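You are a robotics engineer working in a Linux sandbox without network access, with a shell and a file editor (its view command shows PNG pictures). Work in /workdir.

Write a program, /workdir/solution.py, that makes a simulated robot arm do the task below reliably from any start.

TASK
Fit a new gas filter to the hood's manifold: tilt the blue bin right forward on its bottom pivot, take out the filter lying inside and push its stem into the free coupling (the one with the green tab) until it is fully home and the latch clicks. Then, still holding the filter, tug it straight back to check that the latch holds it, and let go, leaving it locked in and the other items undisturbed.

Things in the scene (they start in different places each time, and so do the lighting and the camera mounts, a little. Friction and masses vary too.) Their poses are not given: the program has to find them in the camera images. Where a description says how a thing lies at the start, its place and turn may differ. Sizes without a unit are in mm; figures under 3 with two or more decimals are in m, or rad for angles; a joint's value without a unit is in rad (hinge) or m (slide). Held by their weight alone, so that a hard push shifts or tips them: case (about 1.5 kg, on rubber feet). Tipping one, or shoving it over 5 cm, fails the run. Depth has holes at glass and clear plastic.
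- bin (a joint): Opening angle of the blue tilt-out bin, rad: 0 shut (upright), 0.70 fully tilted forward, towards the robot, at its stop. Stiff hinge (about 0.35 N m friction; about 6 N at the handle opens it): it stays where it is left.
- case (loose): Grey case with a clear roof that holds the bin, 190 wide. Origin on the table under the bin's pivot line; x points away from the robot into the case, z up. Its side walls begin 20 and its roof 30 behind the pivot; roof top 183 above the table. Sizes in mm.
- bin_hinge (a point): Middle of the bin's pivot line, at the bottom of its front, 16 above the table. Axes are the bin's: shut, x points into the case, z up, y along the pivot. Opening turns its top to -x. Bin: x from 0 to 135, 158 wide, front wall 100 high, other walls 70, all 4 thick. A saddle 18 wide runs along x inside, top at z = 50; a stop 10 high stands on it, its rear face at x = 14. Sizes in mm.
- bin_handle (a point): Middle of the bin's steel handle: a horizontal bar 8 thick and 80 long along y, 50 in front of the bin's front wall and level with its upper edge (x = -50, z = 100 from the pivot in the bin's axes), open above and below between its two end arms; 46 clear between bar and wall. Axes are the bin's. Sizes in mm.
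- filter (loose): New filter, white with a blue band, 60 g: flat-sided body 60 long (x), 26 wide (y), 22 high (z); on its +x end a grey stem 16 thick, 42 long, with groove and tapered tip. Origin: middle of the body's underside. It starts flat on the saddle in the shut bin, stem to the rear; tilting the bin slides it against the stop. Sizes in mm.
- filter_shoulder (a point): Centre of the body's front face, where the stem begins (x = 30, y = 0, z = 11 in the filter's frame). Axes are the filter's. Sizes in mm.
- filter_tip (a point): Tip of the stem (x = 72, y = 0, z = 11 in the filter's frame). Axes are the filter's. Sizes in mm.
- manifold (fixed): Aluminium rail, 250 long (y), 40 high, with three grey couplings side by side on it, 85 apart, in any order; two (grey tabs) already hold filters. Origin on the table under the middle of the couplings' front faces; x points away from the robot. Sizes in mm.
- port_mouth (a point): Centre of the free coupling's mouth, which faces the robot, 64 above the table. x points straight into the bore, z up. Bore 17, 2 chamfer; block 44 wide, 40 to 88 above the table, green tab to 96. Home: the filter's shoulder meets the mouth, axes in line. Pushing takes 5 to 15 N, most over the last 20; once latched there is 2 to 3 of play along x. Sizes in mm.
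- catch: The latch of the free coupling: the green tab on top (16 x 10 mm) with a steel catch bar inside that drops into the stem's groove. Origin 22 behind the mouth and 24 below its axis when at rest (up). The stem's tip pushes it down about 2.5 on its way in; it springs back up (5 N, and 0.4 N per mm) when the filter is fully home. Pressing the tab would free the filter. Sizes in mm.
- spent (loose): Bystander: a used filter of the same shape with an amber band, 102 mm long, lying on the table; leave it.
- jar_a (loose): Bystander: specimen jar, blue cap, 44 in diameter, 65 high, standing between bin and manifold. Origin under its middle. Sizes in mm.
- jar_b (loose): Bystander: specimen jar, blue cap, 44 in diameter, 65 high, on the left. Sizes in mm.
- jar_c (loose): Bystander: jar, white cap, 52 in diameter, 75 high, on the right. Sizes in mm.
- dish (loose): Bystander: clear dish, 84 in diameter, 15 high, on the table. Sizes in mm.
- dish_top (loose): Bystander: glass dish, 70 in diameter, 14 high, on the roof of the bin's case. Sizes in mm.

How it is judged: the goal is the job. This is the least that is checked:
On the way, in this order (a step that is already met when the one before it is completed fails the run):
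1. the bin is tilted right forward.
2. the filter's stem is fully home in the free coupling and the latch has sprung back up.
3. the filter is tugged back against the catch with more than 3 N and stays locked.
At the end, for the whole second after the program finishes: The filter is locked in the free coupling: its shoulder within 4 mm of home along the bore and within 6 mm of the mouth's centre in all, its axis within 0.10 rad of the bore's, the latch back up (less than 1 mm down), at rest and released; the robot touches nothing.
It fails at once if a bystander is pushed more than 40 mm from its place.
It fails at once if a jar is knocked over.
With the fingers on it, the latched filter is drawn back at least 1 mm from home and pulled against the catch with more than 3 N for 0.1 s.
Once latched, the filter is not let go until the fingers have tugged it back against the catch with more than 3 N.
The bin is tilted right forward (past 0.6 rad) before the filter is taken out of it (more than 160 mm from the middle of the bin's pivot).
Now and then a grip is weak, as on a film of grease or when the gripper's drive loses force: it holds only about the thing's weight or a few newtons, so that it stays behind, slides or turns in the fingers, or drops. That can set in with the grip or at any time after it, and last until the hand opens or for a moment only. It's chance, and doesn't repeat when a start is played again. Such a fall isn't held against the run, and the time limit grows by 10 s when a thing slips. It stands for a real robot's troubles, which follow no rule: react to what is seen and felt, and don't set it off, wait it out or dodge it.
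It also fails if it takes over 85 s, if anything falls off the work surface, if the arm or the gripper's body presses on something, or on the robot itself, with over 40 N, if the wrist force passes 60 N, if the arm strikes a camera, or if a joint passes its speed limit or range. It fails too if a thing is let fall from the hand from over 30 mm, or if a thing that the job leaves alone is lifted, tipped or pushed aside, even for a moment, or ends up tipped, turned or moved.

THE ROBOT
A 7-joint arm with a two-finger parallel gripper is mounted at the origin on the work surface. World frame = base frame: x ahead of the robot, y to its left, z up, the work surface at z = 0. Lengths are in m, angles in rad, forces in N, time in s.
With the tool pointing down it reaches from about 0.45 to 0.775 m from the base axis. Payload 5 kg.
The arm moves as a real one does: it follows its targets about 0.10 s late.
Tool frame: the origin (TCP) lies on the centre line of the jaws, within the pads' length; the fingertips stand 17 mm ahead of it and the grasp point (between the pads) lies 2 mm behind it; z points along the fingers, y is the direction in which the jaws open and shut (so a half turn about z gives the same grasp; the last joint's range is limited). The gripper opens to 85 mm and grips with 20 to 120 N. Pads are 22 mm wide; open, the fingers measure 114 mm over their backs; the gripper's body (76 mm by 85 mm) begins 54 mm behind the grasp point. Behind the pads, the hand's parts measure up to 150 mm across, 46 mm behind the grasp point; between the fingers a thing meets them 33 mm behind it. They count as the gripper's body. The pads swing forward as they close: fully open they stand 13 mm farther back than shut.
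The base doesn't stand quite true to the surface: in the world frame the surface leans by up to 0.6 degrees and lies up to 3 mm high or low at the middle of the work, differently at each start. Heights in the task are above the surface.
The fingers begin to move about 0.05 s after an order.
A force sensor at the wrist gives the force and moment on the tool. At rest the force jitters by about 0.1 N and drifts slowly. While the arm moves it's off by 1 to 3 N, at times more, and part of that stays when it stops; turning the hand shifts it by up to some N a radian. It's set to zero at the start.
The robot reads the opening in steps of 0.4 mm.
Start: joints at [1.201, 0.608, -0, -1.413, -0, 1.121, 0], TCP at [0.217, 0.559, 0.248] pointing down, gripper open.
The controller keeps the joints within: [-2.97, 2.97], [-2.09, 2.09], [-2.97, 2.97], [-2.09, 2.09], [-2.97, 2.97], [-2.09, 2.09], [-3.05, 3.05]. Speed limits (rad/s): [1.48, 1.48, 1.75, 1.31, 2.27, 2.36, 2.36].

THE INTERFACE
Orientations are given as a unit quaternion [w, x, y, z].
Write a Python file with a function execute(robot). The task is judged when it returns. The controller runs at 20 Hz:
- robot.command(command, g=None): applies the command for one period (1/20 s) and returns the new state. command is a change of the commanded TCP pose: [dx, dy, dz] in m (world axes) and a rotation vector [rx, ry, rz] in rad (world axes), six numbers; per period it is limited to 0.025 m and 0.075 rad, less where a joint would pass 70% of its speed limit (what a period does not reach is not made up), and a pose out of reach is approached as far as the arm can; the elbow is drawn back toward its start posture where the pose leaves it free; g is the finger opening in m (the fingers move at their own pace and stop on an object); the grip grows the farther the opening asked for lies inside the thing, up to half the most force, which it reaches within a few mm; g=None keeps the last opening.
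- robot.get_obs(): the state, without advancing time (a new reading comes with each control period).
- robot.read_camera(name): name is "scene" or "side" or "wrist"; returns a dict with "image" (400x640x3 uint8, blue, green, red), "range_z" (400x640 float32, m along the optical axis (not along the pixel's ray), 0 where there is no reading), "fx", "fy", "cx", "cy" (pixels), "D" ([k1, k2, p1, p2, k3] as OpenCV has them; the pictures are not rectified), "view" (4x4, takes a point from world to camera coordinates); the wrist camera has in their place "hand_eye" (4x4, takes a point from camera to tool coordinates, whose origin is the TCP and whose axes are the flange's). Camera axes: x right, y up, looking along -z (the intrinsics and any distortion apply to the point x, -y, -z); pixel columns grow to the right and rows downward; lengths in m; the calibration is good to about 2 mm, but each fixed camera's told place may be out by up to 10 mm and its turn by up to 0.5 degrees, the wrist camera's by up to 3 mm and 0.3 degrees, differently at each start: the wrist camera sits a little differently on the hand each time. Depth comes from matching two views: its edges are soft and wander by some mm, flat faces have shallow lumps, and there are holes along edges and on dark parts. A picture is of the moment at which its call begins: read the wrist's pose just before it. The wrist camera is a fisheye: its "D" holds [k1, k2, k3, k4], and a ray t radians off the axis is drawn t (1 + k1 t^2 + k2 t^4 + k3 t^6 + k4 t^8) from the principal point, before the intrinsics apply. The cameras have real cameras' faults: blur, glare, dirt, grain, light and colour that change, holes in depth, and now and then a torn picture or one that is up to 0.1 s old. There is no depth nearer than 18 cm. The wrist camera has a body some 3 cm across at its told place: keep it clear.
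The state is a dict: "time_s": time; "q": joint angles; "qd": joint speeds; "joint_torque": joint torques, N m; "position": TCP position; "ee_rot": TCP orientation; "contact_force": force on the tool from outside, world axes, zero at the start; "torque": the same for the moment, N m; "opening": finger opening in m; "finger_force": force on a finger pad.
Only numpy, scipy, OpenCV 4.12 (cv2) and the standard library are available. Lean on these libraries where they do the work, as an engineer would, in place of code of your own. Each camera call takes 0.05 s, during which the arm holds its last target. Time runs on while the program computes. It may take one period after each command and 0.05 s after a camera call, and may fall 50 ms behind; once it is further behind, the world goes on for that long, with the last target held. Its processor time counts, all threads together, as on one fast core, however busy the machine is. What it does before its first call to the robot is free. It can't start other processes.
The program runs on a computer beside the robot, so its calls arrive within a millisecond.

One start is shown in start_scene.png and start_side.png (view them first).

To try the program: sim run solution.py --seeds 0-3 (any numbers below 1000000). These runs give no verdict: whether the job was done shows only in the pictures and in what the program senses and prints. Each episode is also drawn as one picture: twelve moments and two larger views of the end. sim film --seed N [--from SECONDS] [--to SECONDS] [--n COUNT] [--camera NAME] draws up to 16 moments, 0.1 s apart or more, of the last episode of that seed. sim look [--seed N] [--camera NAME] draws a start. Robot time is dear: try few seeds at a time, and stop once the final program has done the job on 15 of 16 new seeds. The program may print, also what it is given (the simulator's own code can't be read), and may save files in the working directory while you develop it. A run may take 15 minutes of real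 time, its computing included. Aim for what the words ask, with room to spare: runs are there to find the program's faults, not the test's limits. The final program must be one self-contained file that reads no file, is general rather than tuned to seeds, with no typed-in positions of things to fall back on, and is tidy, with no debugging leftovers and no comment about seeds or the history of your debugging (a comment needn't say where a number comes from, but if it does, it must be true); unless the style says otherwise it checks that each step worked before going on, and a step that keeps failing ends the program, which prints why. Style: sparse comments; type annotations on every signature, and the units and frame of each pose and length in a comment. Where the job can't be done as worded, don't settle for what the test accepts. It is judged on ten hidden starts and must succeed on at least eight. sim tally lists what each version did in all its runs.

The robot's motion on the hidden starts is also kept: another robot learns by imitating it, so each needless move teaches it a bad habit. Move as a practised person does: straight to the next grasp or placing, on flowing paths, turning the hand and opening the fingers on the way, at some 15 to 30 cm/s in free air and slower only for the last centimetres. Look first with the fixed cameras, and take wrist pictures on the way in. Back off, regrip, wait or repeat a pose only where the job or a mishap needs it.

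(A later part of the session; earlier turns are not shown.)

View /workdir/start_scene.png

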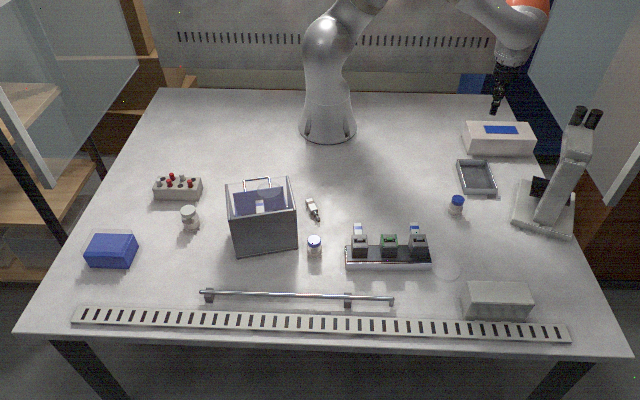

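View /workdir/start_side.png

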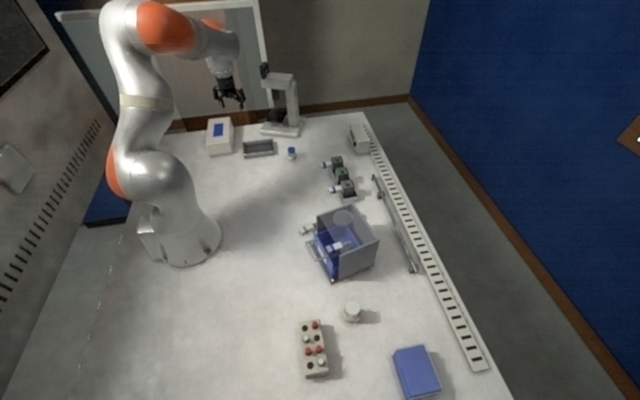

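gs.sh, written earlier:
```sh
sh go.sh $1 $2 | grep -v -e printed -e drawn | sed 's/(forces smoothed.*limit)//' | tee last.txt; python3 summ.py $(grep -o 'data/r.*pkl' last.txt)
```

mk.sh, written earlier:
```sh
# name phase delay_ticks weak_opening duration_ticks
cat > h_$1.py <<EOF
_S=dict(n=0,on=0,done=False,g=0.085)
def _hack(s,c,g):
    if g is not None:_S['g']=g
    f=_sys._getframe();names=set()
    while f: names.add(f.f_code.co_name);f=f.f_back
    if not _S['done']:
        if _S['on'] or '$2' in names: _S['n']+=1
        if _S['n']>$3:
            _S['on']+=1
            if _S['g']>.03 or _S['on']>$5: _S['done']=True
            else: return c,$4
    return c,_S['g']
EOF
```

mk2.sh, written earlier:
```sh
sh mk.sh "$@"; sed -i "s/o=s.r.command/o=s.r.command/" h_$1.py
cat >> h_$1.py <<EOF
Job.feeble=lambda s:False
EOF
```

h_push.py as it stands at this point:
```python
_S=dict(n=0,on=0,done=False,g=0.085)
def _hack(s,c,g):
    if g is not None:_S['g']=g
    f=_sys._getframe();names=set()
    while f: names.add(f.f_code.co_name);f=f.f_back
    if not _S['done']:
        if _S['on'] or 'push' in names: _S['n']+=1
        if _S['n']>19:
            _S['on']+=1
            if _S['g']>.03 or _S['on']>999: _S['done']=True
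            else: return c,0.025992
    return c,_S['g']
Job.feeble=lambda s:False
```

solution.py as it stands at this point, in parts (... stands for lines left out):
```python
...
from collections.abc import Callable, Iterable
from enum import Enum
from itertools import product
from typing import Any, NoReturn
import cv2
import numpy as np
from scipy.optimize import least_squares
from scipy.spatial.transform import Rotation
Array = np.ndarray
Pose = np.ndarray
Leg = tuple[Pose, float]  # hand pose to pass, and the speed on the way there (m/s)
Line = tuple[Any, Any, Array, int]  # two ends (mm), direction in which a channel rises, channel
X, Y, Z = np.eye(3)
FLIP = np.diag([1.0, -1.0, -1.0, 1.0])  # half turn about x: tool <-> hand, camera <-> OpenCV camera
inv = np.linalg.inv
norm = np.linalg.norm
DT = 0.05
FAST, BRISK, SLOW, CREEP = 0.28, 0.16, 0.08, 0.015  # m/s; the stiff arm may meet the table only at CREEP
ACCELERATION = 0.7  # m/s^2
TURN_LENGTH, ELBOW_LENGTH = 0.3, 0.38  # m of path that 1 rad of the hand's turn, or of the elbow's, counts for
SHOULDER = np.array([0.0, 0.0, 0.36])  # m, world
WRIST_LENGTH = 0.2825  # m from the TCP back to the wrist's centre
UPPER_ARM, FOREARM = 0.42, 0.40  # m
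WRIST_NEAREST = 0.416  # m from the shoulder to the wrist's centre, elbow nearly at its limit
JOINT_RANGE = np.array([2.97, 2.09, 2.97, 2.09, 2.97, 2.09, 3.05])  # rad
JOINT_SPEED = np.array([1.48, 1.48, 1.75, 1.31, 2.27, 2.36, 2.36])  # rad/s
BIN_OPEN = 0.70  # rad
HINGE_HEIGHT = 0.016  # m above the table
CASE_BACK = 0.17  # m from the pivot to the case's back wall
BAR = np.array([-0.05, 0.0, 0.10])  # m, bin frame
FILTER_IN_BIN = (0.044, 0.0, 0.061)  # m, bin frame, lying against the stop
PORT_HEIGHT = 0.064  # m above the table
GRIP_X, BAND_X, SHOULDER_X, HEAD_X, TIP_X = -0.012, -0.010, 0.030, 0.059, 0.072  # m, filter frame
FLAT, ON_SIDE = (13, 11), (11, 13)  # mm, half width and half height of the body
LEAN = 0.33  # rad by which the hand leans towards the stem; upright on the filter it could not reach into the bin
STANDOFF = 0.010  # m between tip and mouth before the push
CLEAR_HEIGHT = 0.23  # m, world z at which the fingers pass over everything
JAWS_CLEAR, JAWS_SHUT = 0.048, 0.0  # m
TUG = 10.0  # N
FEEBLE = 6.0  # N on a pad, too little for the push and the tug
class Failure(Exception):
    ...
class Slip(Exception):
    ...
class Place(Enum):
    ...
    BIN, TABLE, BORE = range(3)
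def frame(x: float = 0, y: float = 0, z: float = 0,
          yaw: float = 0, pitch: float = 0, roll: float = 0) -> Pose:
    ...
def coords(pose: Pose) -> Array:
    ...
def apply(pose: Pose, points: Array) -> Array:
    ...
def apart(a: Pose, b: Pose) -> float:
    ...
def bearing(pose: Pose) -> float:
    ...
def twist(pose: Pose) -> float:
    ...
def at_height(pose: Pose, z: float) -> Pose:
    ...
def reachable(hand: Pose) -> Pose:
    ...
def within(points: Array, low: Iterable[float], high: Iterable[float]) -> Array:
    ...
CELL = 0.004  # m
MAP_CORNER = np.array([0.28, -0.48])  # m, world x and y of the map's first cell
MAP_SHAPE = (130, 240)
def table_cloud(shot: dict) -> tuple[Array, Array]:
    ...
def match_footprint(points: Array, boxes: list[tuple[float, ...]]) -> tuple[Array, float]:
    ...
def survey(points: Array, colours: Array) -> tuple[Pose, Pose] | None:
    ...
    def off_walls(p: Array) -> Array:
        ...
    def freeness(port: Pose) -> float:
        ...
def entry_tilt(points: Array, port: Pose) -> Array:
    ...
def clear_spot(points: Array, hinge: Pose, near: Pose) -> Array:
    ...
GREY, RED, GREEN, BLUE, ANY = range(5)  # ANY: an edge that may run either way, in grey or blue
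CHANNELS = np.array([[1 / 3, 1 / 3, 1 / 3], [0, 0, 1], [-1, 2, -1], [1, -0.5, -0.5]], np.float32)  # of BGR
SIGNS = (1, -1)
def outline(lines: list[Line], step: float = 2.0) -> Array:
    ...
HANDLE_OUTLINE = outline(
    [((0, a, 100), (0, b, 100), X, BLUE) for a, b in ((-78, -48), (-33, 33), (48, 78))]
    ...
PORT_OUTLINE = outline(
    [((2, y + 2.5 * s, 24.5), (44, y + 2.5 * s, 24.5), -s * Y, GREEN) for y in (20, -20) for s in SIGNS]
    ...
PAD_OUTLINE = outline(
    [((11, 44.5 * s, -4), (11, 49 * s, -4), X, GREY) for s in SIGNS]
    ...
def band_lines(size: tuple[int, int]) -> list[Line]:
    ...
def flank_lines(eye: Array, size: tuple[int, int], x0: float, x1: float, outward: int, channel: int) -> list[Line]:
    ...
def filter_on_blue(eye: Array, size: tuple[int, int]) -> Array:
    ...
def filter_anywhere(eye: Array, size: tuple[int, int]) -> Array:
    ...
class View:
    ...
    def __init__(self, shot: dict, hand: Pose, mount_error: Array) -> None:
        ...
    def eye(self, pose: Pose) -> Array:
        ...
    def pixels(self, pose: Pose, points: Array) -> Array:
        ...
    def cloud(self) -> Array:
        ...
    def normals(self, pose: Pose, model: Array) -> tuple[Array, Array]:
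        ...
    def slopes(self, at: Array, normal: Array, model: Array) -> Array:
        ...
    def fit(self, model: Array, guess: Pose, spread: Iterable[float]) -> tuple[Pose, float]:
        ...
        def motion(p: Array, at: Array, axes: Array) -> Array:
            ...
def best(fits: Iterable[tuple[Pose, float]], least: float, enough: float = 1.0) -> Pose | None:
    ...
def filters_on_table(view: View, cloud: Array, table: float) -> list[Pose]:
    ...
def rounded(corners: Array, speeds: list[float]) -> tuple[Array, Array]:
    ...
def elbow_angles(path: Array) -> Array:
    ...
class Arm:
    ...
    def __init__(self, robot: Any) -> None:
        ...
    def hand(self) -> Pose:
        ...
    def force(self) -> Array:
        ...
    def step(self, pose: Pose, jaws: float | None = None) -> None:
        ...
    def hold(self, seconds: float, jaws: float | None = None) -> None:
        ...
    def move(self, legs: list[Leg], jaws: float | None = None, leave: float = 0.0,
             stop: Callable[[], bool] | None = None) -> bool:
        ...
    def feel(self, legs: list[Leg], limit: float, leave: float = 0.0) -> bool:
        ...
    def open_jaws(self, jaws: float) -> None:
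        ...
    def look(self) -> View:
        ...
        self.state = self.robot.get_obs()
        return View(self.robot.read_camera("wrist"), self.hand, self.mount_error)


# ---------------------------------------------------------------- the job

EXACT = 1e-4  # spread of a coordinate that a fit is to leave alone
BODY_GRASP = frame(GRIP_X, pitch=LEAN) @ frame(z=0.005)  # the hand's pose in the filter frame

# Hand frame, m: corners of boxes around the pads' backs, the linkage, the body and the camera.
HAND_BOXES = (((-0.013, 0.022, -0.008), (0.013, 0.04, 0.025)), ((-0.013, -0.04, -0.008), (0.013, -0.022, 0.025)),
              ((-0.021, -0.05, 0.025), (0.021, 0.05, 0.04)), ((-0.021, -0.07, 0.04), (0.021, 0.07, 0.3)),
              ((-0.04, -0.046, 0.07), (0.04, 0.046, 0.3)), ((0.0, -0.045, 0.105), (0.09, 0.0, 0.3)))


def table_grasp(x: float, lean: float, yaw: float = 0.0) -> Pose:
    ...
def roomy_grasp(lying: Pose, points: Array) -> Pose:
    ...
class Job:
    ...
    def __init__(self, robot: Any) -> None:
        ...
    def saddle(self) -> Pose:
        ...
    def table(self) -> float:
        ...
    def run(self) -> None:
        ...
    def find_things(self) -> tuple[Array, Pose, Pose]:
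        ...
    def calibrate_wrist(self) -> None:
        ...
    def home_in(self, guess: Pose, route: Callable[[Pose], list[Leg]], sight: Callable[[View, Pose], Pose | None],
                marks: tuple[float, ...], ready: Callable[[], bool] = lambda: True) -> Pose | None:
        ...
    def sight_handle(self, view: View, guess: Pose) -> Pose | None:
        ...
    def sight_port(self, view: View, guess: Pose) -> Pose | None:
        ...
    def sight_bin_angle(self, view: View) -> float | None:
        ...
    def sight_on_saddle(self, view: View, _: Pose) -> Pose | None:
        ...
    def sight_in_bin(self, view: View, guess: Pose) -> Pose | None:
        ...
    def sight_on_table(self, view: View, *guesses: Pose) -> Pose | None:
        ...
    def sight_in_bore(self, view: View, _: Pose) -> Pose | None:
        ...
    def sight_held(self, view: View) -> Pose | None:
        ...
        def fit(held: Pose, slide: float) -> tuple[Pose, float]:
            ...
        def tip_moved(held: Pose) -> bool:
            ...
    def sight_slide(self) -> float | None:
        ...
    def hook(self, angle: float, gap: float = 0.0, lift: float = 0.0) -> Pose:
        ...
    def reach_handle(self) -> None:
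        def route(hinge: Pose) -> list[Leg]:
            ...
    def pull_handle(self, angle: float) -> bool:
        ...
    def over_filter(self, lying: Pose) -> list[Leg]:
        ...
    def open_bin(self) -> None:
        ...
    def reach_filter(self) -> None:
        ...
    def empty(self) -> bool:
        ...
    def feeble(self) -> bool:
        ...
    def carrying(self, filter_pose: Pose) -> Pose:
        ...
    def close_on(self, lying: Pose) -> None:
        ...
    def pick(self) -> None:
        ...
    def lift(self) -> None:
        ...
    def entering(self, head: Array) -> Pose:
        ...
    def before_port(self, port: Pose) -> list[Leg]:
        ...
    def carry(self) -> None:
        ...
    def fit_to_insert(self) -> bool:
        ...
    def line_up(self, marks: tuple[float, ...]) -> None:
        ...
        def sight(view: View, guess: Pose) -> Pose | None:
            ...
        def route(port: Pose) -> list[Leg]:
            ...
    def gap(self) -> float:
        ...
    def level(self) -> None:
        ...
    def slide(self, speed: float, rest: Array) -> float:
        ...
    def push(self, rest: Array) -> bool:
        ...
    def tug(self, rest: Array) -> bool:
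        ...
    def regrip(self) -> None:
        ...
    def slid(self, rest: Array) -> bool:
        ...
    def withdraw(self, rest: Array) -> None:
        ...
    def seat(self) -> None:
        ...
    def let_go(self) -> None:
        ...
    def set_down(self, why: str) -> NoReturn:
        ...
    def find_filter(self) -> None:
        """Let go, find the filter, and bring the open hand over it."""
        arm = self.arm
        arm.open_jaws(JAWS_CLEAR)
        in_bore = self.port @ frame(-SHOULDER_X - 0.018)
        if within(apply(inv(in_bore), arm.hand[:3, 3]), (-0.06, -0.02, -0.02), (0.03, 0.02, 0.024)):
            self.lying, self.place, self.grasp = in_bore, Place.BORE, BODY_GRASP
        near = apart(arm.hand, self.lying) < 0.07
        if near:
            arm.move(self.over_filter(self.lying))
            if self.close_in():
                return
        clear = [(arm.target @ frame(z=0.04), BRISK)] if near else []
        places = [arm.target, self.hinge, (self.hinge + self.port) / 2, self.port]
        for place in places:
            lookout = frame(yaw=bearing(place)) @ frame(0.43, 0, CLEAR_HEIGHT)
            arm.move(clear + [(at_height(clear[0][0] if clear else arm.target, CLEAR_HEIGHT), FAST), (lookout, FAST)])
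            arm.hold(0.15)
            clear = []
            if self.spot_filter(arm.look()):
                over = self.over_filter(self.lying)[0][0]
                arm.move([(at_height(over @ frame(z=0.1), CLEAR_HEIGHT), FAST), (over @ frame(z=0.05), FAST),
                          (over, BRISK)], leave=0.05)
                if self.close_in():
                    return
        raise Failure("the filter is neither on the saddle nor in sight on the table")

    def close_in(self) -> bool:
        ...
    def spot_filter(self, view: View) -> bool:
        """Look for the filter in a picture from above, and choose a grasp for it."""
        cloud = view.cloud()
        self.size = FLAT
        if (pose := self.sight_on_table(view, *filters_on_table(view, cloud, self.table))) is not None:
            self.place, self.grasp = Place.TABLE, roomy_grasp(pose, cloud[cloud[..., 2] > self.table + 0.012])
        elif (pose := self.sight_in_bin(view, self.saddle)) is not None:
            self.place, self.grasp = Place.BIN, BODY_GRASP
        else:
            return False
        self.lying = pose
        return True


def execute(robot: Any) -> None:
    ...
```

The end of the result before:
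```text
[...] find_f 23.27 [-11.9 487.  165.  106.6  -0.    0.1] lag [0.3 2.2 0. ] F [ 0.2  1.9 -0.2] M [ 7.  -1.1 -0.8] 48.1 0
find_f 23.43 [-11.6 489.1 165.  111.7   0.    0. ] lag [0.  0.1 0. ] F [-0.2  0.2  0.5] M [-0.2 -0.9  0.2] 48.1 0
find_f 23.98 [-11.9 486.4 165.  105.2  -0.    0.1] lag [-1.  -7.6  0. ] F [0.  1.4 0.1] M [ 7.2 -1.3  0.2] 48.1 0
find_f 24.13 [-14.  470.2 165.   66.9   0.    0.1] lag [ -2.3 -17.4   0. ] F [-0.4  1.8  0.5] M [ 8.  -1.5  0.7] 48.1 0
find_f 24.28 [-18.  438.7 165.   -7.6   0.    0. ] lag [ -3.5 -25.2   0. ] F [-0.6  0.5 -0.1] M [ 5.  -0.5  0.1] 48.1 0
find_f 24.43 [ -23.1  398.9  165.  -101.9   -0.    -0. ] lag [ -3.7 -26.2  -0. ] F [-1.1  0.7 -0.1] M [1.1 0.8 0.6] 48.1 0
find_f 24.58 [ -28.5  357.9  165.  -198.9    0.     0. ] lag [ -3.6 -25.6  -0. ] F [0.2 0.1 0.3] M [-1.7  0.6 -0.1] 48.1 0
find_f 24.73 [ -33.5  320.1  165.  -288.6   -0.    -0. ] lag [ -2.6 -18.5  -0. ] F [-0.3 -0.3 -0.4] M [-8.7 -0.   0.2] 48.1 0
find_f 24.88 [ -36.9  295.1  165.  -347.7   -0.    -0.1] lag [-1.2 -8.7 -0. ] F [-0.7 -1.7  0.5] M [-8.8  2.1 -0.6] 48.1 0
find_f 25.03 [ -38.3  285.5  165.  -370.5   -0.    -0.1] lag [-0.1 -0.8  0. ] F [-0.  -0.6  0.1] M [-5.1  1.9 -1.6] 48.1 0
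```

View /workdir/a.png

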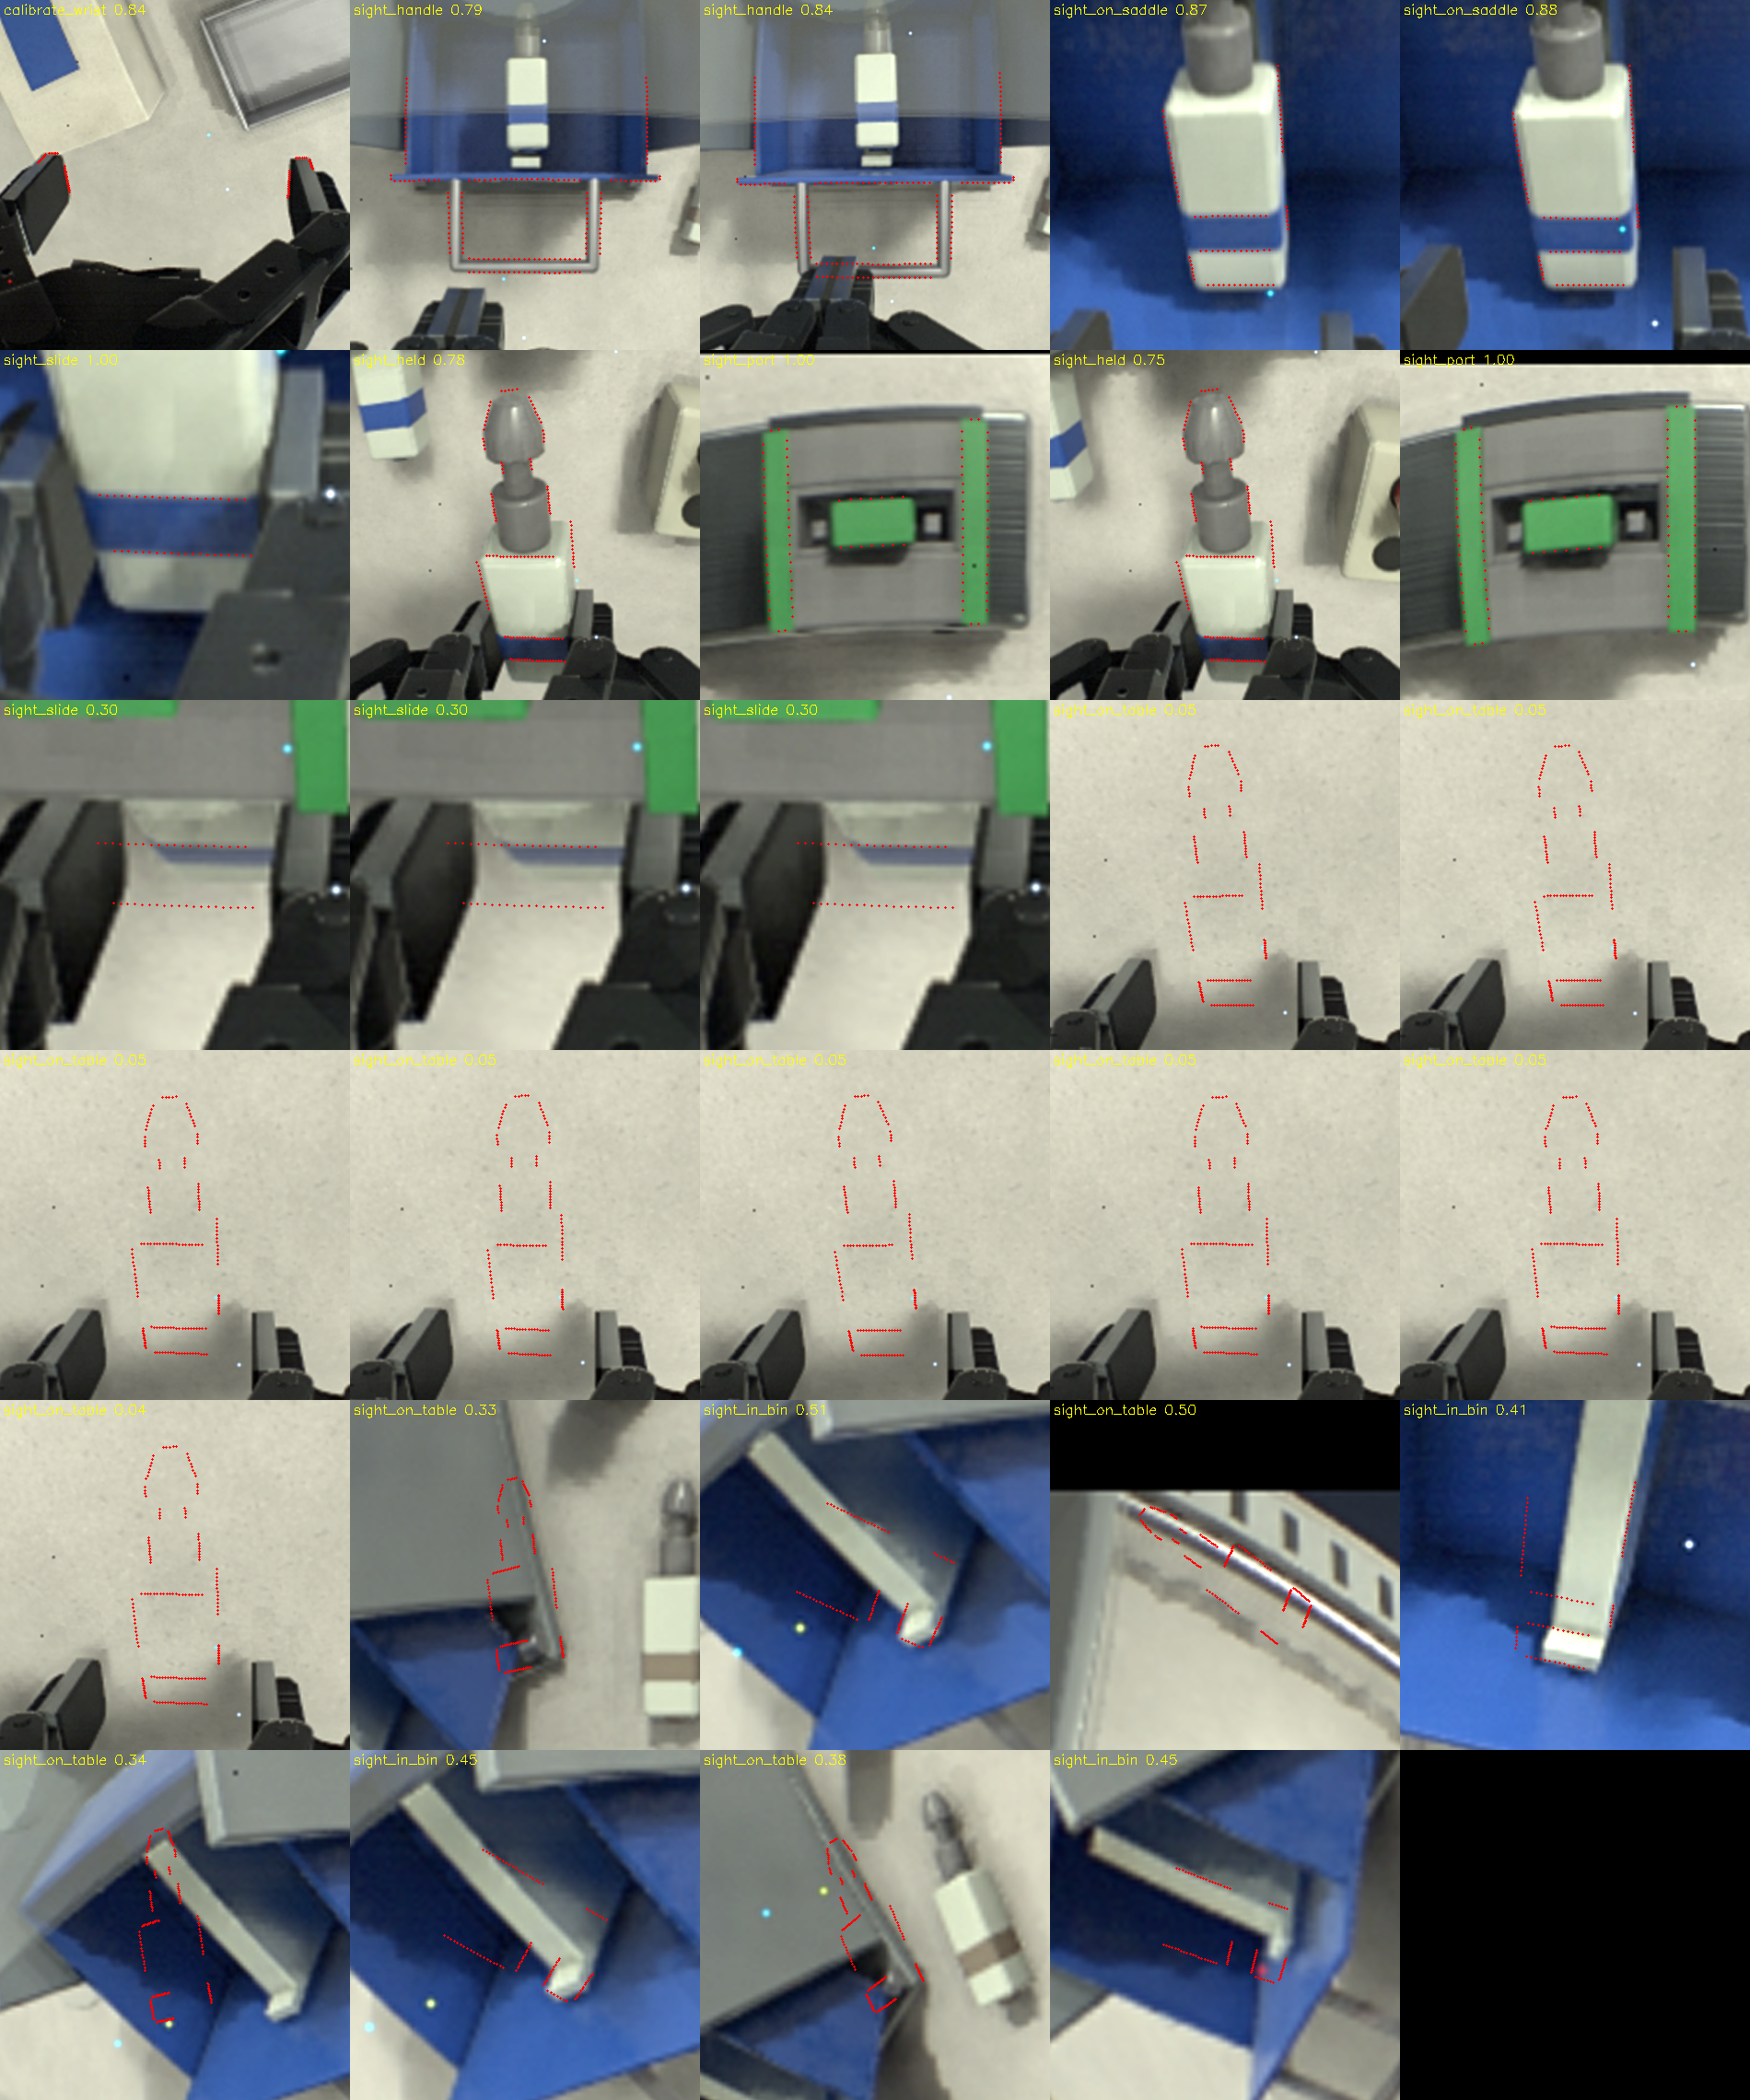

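```bash
cd /workdir && python3 - <<'E'
s=open('solution.py').read()
a='''            self.place, self.grasp = Place.BIN, BODY_GRASP
        else:
'''
assert a in s
s=s.replace(a,'''            self.place, self.grasp = Place.BIN, BODY_GRASP
        elif (pose := self.sight_in_bore(view, self.port)) is not None:
            self.place, self.grasp = Place.BORE, BODY_GRASP
        else:
''').replace("the filter is neither on the saddle nor in sight on the table","the filter is not to be seen on the saddle, on the table or in the bore")
open('solution.py','w').write(s)
E
sed -i "s/if _S\['g'\]>.03 or/_S['z']=(_S.get('z',0)+1)*(s.r.get_obs()['finger_force']<.05)\n            if _S['z']>5 or _S['g']>.03 or/" mk.sh; sh mk2.sh push push 19 0.025992 999; sh gs.sh 25 h_push.py;  python3 an.py $(grep -o 'data/r.*pkl' last.txt) level pick | cut -c1-170 | tail -50
```

```text
seed 25: ran (23.28 s, 0.73 s of it while the program computed)
  peaks : {'wrist_N': 22.37, 'joint_speed': 0.42}
    Picking the filter up again: it was lost from sight at the coupling.
    Picking the filter up again: the hand met something on its way down.
    Picking the filter up again: the hand met something on its way down.
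    Picking the filter up again: the hand met something on its way down.
    Stopped: the filter keeps slipping.
    data/r23061852_6123.pkl
1 run
== data/r23061852_6123.pkl r 0.540 port [ -24.4 -510.2  143.8] tilt [0. 0.] held [-10.1  -0.    5.5   0.  330.    0. ] mount [ 3.7 -2.4 -1.4]
   calibr:0.84 handle:0.79 handle:0.84 on_sad:0.87 on_sad:0.88 slide:1.00 held:0.78 port:1.00 held:0.75 port:1.00 slide:0.30 slide:0.30 slide:0.30 in_bor:0.86 in_bor:0.89 in_bor:0.90 in_bor:0.90 in_bor:0.90 in_bor:0.91 in_bor:0.84 in_bor:0.89 in_bor:0.86
   F reach_handle:3.0 pull_handle:7.8 reach_filter:3.5 pick:21.7 close_on:0.4 lift:1.9 carry:2.7 line_up:2.3 seat:1.8 slide:1.4 find_filter:11.4 close_in:2.1
   home gap -5.7 push 0.1 drag 0.1 lat [0.4 1.6] tug 2.3 for 0.00s back 54.1 dyz [-0.1  1.3]
   clear hand/cam/filter [28.5 31.2 12.5] pull end [-89.3  40.9] qd [41.6 26.7 21.3 35.5 12.2 36.4 28.6] q4 -2.078 minfinger 0
sight_port 10.20 [ 497.5 -373.8   65.   143.7    0.    -0. ] d [ 0.1 -0.  -0.1  1.7  0.  -0. ] 1.0
sight_slide 13.00 [ 481.8 -376.1   66.2  143.7    0.     0. ] d [ 9.2  0.  -0.  -0.   0.  -0. ] 0.3
sight_slide 13.05 [ 481.9 -376.1   66.2  143.6    0.1   -0. ] d [ 8.9 -0.  -0.  -0.   0.  -0. ] 0.3
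sight_slide 13.10 [ 482.  -376.1   66.3  143.6    0.    -0. ] d [ 8.7 -0.  -0.  -0.   0.  -0. ] 0.3
sight_in_bore 15.45 [ 452.6 -380.3   37.7  144.4 -456.4   -0.3] d [ 3.1 -0.  -1.6  0.7  3.6  0. ] 0.86
sight_in_bore 16.47 [ 453.3 -380.2   38.1  142.2 -451.5    0.6] d [ 1.2 -0.  -0.2 -1.3  8.5 -0. ] 0.89
sight_in_bore 17.43 [ 453.4 -380.2   38.   147.  -450.9   -1.5] d [ 1.3  0.  -0.4  3.   9.1  0. ] 0.9
sight_in_bore 17.55 [ 453.4 -380.2   38.   146.6 -451.9   -1.3] d [ 1.3  0.  -0.4  2.6  8.1  0. ] 0.9
sight_in_bore 18.53 [ 453.5 -380.2   38.1  141.5 -451.6    1. ] d [ 1.4 -0.  -0.3 -2.   8.4 -0. ] 0.9
sight_in_bore 18.66 [ 453.3 -380.2   38.   144.9 -453.9   -0.5] d [ 1.2  0.  -0.4  1.1  6.1  0. ] 0.91
sight_in_bore 20.33 [ 449.6 -380.7   34.2  146.5 -523.6   -1.4] d [-1.3 -0.   0.9  2.5  6.4  0. ] 0.84
sight_in_bore 21.51 [ 453.4 -380.2   38.2  143.3 -448.7    0.2] d [ 1.4 -0.  -0.2 -0.4 11.3 -0. ] 0.89
sight_in_bore 21.83 [ 453.3 -380.2   38.   141.3 -452.9    1.1] d [ 1.1 -0.  -0.3 -2.1  7.1 -0. ] 0.86
pick 6.30 [ -30.2   -0.7  105.4   13.4 -355.8   -9.3] lag [ 2.7 -0.1 -4.7] F [-0.4  0.1  0.1] M [-1.3 38.2  0.3] 48.1 0
pick 6.35 [ -28.8   -0.7  103.    14.5 -358.6   -9.9] lag [ 2.7 -0.1 -5.4] F [-0.1  0.2  0. ] M [-0.2 38.7 -0.1] 48.1 0
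pick 6.40 [ -27.4   -0.8  100.2   15.  -360.5  -10.3] lag [ 2.5 -0.1 -5.5] F [-0.4  0.2  0.1] M [-0.3 38.4 -0.9] 48.1 0
pick 6.45 [ -26.1   -0.8   97.3   15.3 -361.7  -10.5] lag [ 2.6 -0.1 -5.9] F [-0.3  0.3  0.5] M [ 0.  38.9 -1.2] 48.1 0
pick 6.50 [ -24.7   -0.9   94.3   15.6 -362.8  -10.6] lag [ 2.5 -0.1 -5.9] F [-0.5  0.1  0.6] M [ 0.8 39.  -0.5] 48.1 0
pick 6.55 [ -23.4   -0.9   91.2   15.8 -363.9  -10.8] lag [ 2.7 -0.1 -6.1] F [-0.5  0.3  0. ] M [-1.2 39.5  0.1] 48.1 0
pick 6.60 [ -22.    -1.    88.    16.  -365.   -10.9] lag [ 2.6 -0.1 -6. ] F [-0.2 -0.2 -0.2] M [ 0.1 40.4 -1.8] 48.1 0
pick 6.65 [ -20.6   -1.    84.8   16.2 -366.   -11.1] lag [ 2.7 -0.1 -6.2] F [-0.4 -0.4  0.1] M [-0.1 39.5 -1.5] 48.1 0
pick 6.70 [ -19.2   -1.1   81.6   16.5 -367.1  -11.2] lag [ 2.6 -0.1 -6.1] F [-0.3 -0.2  0.2] M [-0.3 38.1 -1.1] 48.1 0
pick 6.75 [ -17.8   -1.1   78.4   16.7 -368.1  -11.4] lag [ 2.1 -0.1 -5. ] F [-0.2  0.1  0.1] M [-1.8 40.3 -0.6] 48.1 0
pick 6.80 [ -16.7   -1.2   75.8   16.9 -369.   -11.5] lag [ 1.2 -0.  -2.8] F [ 0.1  0.5 -0.7] M [-0.2 39.9 -0.2] 48.1 0
pick 16.63 [ -83.1 -518.8   52.6  142.1  -75.4    0.8] lag [ 0.6  0.2 -3.6] F [-0.3  0.4  1.5] M [-1.7 10.1 -0.3] 48.1 0
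pick 16.68 [ -82.6 -518.8   51.2  142.5  -79.4    0.3] lag [ 0.5  0.3 -5.4] F [-0.1  0.7  1.7] M [-2.6  6.8 -0.5] 48.1 0
pick 16.73 [ -82.3 -518.7   48.5  142.7  -83.7    0.3] lag [ 0.5  0.2 -6.2] F [-0.6  0.3  1.4] M [-1.5  8.6 -1.4] 48.1 0
pick 16.78 [ -82.  -518.6   45.3  142.8  -88.3    0.3] lag [ 0.5  0.2 -6.6] F [-0.5  0.6  0.5] M [-2.5 10.  -0.7] 48.1 0
pick 16.83 [ -81.8 -518.5   41.9  142.8  -93.2    0.4] lag [ 0.5  0.1 -6.4] F [-0.5  0.4  0.5] M [-1.4 10.  -0.4] 48.1 0
pick 16.88 [ -81.5 -518.4   38.5  142.7  -97.9    0.5] lag [ 0.6  0.1 -6.4] F [-0.2  0.8  0.5] M [-2.5 10.2 -0.7] 48.1 0
pick 16.93 [ -81.2 -518.4   35.1  142.7 -102.7    0.5] lag [ 0.6  0.1 -6.7] F [-0.1  0.1  0.4] M [-2.7  9.6 -0.5] 48.1 0
pick 16.98 [ -80.8 -517.9   31.9  142.9 -107.5    1.4] lag [ 0.5 -0.3 -6.5] F [ 1.6 13.7  2.8] M [214.2  16.6  12.4] 48.1 0
pick 17.03 [ -80.8 -516.9   28.4  143.2 -111.     3.4] lag [ 0.  -1.   3.5] F [-5.2 18.7  0.7] M [249.9 116.6 -12.3] 48.1 0
pick 17.73 [ -83.3 -518.7   49.7  142.6 -121.6    0.5] lag [ 0.2  0.1 -1.7] F [-0.2  0.   0.7] M [-2.2 12.1  0.2] 48.1 0
pick 17.78 [ -83.2 -518.7   49.   142.8 -121.7    0.4] lag [ 0.5  0.1 -4.3] F [-0.  -0.2  1.1] M [-1.9 13.3 -0.1] 48.1 0
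pick 17.83 [ -82.9 -518.8   47.1  142.9 -121.8    0.1] lag [ 0.6  0.2 -5.8] F [0.1 0.1 1.2] M [-2.1 12.  -0.3] 48.1 0
pick 17.88 [ -82.6 -518.7   44.2  143.3 -121.8   -0. ] lag [ 0.7  0.2 -6.3] F [-0.3  0.4  0.6] M [-2.2 13.3  0.4] 48.1 0
pick 17.93 [ -82.2 -518.6   40.9  143.7 -121.8   -0.1] lag [ 0.8  0.2 -6.5] F [-0.6  0.1  0.3] M [-1.  14.1 -0.2] 48.1 0
pick 17.98 [ -81.8 -518.5   37.5  144.2 -121.8   -0.3] lag [ 0.8  0.1 -6.6] F [ 0.   0.5 -0. ] M [-2.4 13.4  0.2] 48.1 0
pick 18.03 [ -81.4 -518.4   34.   144.7 -121.8   -0.4] lag [ 0.8  0.1 -6.6] F [-0.7  1.7  5. ] M [ 3.2 18.2 -1.1] 48.1 0
pick 18.08 [ -81.  -517.7   30.6  145.4 -121.3    1. ] lag [ 0.9 -0.6 -6.7] F [-9.3 18.8  5.6] M [284.4 161.  -17.5] 48.1 0
pick 18.13 [ -80.9 -516.6   27.1  146.1 -120.4    2.8] lag [-0.1 -1.   3.5] F [-5.  19.6 -1.4] M [277.3 121.6 -10.2] 48.1 0
pick 18.83 [ -83.2 -518.7   49.6  146.3 -122.    -1.3] lag [ 0.2  0.1 -1.7] F [0.  0.1 0.8] M [-2.  13.6  0.3] 48.1 0
pick 18.88 [ -83.  -518.7   49.   146.3 -122.1   -1.3] lag [ 0.4  0.1 -4.4] F [0.3 0.3 1. ] M [-1.5 12.7  1. ] 48.1 0
pick 18.93 [ -82.8 -518.7   47.   146.2 -122.3   -1.4] lag [ 0.6  0.2 -5.8] F [-0.4  0.1  1. ] M [-3.  13.2 -1.2] 48.1 0
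pick 18.98 [ -82.5 -518.7   44.1  146.  -122.5   -1.3] lag [ 0.7  0.2 -6.4] F [-0.   0.3  0. ] M [-2.  13.6 -0.6] 48.1 0
pick 19.03 [ -82.1 -518.6   40.8  145.8 -122.7   -1.1] lag [ 0.7  0.2 -6.5] F [-0.1 -0.1  0.3] M [-3.3 13.7  0.6] 48.1 0
pick 19.08 [ -81.7 -518.5   37.4  145.6 -122.9   -0.9] lag [ 0.7  0.1 -6.6] F [-0.4 -0.2  0.6] M [-1.7 12.7 -1.4] 48.1 0
pick 19.13 [ -81.3 -518.4   34.   145.5 -123.1   -0.8] lag [ 0.8  0.1 -6.6] F [-2.   3.2  8.6] M [ 8.1 21.1 -1.7] 48.1 0
pick 19.18 [ -81.  -517.6   30.8  145.6 -122.7    1. ] lag [-0.3 -0.9  3.2] F [-3.1 14.1 -2.2] M [224.8  63.5  12. ] 48.1 0
```

```bash
cd /workdir && python3 - <<'E'
s=open('solution.py').read()
s=s.replace("Place.BORE, BODY_GRASP","Place.BORE, BORE_GRASP").replace("BODY_GRASP","BIN_GRASP")
s=s.replace('''  # the hand's pose in the filter frame
''','''  # the hand's pose in the filter frame
BORE_GRASP = frame(-0.002, pitch=0.22) @ frame(z=0.011)  # likewise; high up, as the filter droops between its neighbours
''')
open('solution.py','w').write(s)
E
sed -i 's/BODY_GRASP/BIN_GRASP/' t_held.py
sh gs.sh 28 h_push.py;  python3 an.py $(grep -o 'data/r.*pkl' last.txt) level | cut -c1-170 | tail -30; sh mk2.sh few push 2 0.02597 999;  sh gs.sh 29 h_few.py
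```

```text
seed 28: ran (24.61 s, 0.36 s of it while the program computed)
  peaks : {'wrist_N': 15.28, 'joint_speed': 0.48}
    Picking the filter up again: it was lost from sight at the coupling.
    The filter is locked in and held the tug.
    data/r23140306_396.pkl
1 run
== data/r23140306_396.pkl r 0.610 port [ 162.5 -367.1  606.1] tilt [0. 0.] held [  0.6   0.   11.5  -0.  220.   -0. ] mount [ 1.2 -1.9  0.5]
   calibr:0.84 handle:0.46 handle:0.66 handle:0.64 on_sad:0.93 on_sad:0.98 slide:0.97 held:0.69 port:1.00 held:0.71 port:1.00 slide:0.30 slide:0.30 slide:0.30 in_bor:0.88 in_bor:0.85 let_go:1.00
   F reach_handle:2.8 pull_handle:8.0 reach_filter:2.7 pick:1.9 close_on:1.7 lift:2.0 carry:2.1 line_up:2.6 seat:5.3 slide:16.1 find_filter:2.4 close_in:1.0 level:5.5 let_go:11.1
   home gap -1.8 push 15.2 drag 6.4 lat [0.7 6.6] tug 14.0 for 0.30s back 3.5 dyz [ 0.1 -0. ]
   clear hand/cam/filter [28.4 31.2 24.9] pull end [-89.2  41. ] qd [48.2 26.4 32.  36.5 21.8 32.  39.7] q4 -1.877 minfinger 0
level 18.76 [-48.8   0.1  -5.7   0.3 -60.5   0.3] lag [ 0.3 -0.1  1.2] F [-1.1 -0.2 -4.5] M [ 0.9 57.7  0.8] 24.4 64
level 18.81 [-48.8   0.1  -5.1   0.4 -51.4   0.3] lag [ 0.2 -0.1  1.4] F [-1.7 -0.1 -4.9] M [-0.3 60.2 -0.8] 24.4 64
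level 18.86 [-48.8   0.1  -4.5   0.3 -41.4   0.3] lag [ 0.3 -0.1  1.2] F [-1.3 -0.1 -4.8] M [-0.7 55.7 -0.7] 24.4 64
level 18.91 [-48.8   0.1  -4.    0.3 -32.3   0.3] lag [ 0.2 -0.1  1.4] F [-1.6 -0.5 -5.1] M [-0.5 55.1 -1. ] 24.4 64
level 18.96 [-48.9   0.1  -3.4   0.3 -22.4   0.3] lag [ 0.3 -0.1  1.2] F [-1.6 -0.3 -4.9] M [-2.1 53.3 -2.1] 24.4 64
level 19.01 [-48.8   0.1  -2.8   0.3 -13.2   0.3] lag [ 0.2 -0.1  1.4] F [-1.6 -0.5 -4.9] M [-2.4 53.2 -1.8] 24.4 64
level 19.06 [-48.9   0.1  -2.2   0.2  -3.4   0.3] lag [ 0.3 -0.1  1.2] F [-1.1 -0.2 -4.8] M [-2.2 49.2 -1. ] 24.4 64
level 19.11 [-48.9   0.1  -1.7   0.3   5.8   0.3] lag [ 0.2 -0.1  1.4] F [-1.7 -0.2 -4.6] M [-1.6 50.  -2.8] 24.4 64
level 19.16 [-48.9   0.1  -1.1   0.2  15.6   0.3] lag [ 0.3 -0.1  1.2] F [-1.2 -0.1 -4.6] M [-2.1 47.1 -0.7] 24.4 64
level 19.21 [-48.9   0.1  -0.5   0.3  24.7   0.3] lag [ 0.2 -0.1  1.4] F [-1.4 -0.4 -4.6] M [-2.9 45.9 -1.7] 24.4 64
level 19.26 [-49.    0.1   0.1   0.2  34.6   0.3] lag [ 0.3 -0.1  1.2] F [-1.2 -0.2 -4.7] M [-2.1 42.7 -0.8] 24.4 64
level 19.31 [-49.    0.1   0.6   0.2  43.7   0.3] lag [ 0.2 -0.1  1.4] F [-1.4 -0.2 -4.8] M [-4.1 41.1 -1.1] 24.4 64
level 19.36 [-49.    0.1   1.2   0.2  53.5   0.3] lag [ 0.3 -0.1  1.2] F [-1.5 -0.5 -5.1] M [-3.9 38.4 -1.3] 24.4 64
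level 19.41 [-49.    0.1   1.8   0.2  62.7   0.3] lag [ 0.2 -0.1  1.4] F [-1.6 -0.7 -5.2] M [-4.1 36.6 -1.6] 24.4 64
level 19.46 [-49.1   0.1   2.4   0.1  72.5   0.3] lag [ 0.3 -0.1  1.2] F [-1.4 -0.5 -5.1] M [-3.  35.8 -1.9] 24.4 64
level 19.51 [-49.    0.1   2.9   0.2  81.7   0.3] lag [ 0.2 -0.1  1.4] F [-1.6 -0.7 -5.2] M [-4.  33.6 -0.9] 24.4 64
level 19.56 [-49.1   0.1   3.5   0.1  91.5   0.3] lag [ 0.3 -0.1  1.2] F [-1.7 -0.6 -4.9] M [-3.6 32.9 -1.4] 24.4 64
level 19.61 [-49.1   0.1   4.1   0.2 100.6   0.3] lag [ 0.2 -0.1  1.4] F [-1.5 -0.4 -5.1] M [-5.7 29.8 -1.5] 24.4 64
level 19.66 [-49.1   0.1   4.7   0.1 110.4   0.3] lag [ 0.2 -0.1  1.2] F [-1.7 -0.6 -4.8] M [-4.4 28.5 -2.4] 24.4 64
level 19.71 [-49.1   0.1   5.2   0.1 119.6   0.3] lag [ 0.2 -0.1  1.4] F [-1.7 -0.4 -5. ] M [-6.5 25.8 -1.1] 24.4 64
level 19.76 [-49.1   0.1   5.8   0.1 129.4   0.3] lag [ 0.2 -0.1  1.2] F [-1.5  0.2 -4.8] M [-5.2 24.  -1.8] 24.4 64
level 19.81 [-49.1   0.1   6.4   0.1 138.6   0.3] lag [ 0.2 -0.1  1.4] F [-1.5 -0.3 -5. ] M [-7.8 23.5 -0.1] 24.4 64
level 19.86 [-49.2   0.1   7.    0.1 148.3   0.3] lag [ 0.2 -0.1  1.2] F [-1.3 -0.3 -5. ] M [-4.6 18.2 -2.4] 24.4 64
level 19.91 [-49.2   0.1   7.5   0.1 157.6   0.3] lag [ 0.2 -0.1  1.4] F [-1.  -0.6 -5.2] M [-9.  16.4 -1.5] 24.4 64
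level 19.96 [-49.2   0.1   8.1   0.  167.3   0.3] lag [ 0.2 -0.1  1.2] F [-0.7 -0.5 -5.5] M [-5.4 13.3 -1. ] 24.4 64
level 20.01 [-49.2   0.1   8.7   0.1 176.5   0.3] lag [ 0.2 -0.1  1.4] F [-1.1 -0.5 -5.4] M [-8.5 10.7 -0.3] 24.4 64
level 20.06 [-49.2   0.1   9.2   0.  186.3   0.3] lag [ 0.2 -0.1  1.2] F [-0.5 -0.1 -5.2] M [-6.7  4.1  0.1] 24.4 64
level 20.11 [-49.2   0.1   9.8   0.1 195.4   0.2] lag [ 0.2 -0.1  1.3] F [-0.9 -0.5 -5.1] M [-11.1   1.8  -0.4] 24.4 64
level 20.16 [-49.2   0.1  10.4   0.  204.7   0.2] lag [ 0.2 -0.1  1.1] F [-0.6 -0.7 -5.2] M [-9.5 -4.6 -1.4] 24.4 64
level 20.21 [-49.2   0.1  10.8   0.1 212.6   0.2] lag [ 0.2 -0.1  0.7] F [-0.6 -1.1 -5.4] M [-16.4   2.8  -2.3] 24.4 64
seed 29: ran (16.81 s, 0.06 s of it while the program computed)
  peaks : {'wrist_N': 12.89, 'joint_speed': 0.51}
    The filter is locked in and held the tug.
    data/r23164145_6468.pkl
1 run
== data/r23164145_6468.pkl r 0.607 port [  96.5 -370.2   82.9] tilt [0. 0.] held [-13.    0.    6.2   0.  330.6   0.1] mount [ 3.9 -0.3 -2.5]
   calibr:0.87 handle:0.80 handle:0.77 on_sad:0.69 on_sad:0.81 slide:1.00 held:0.81 port:0.99 held:0.84 port:1.00 slide:0.93 slide:1.00 let_go:1.00
   F reach_handle:2.8 pull_handle:8.0 reach_filter:3.0 pick:1.5 close_on:1.8 lift:2.1 carry:3.7 line_up:2.6 seat:1.6 slide:13.4 regrip:2.8 let_go:9.7
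   home gap -8.0 push 9.1 drag 5.2 lat [2.1 1. ] tug 13.3 for 0.35s back 9.5 dyz [-0.4 -0.7]
   clear hand/cam/filter [28.5 31.2  8.3] pull end [-88.9  41.9] qd [50.8 27.1 30.3 35.6 23.5 32.8 32.4] q4 -1.860 minfinger 1
```

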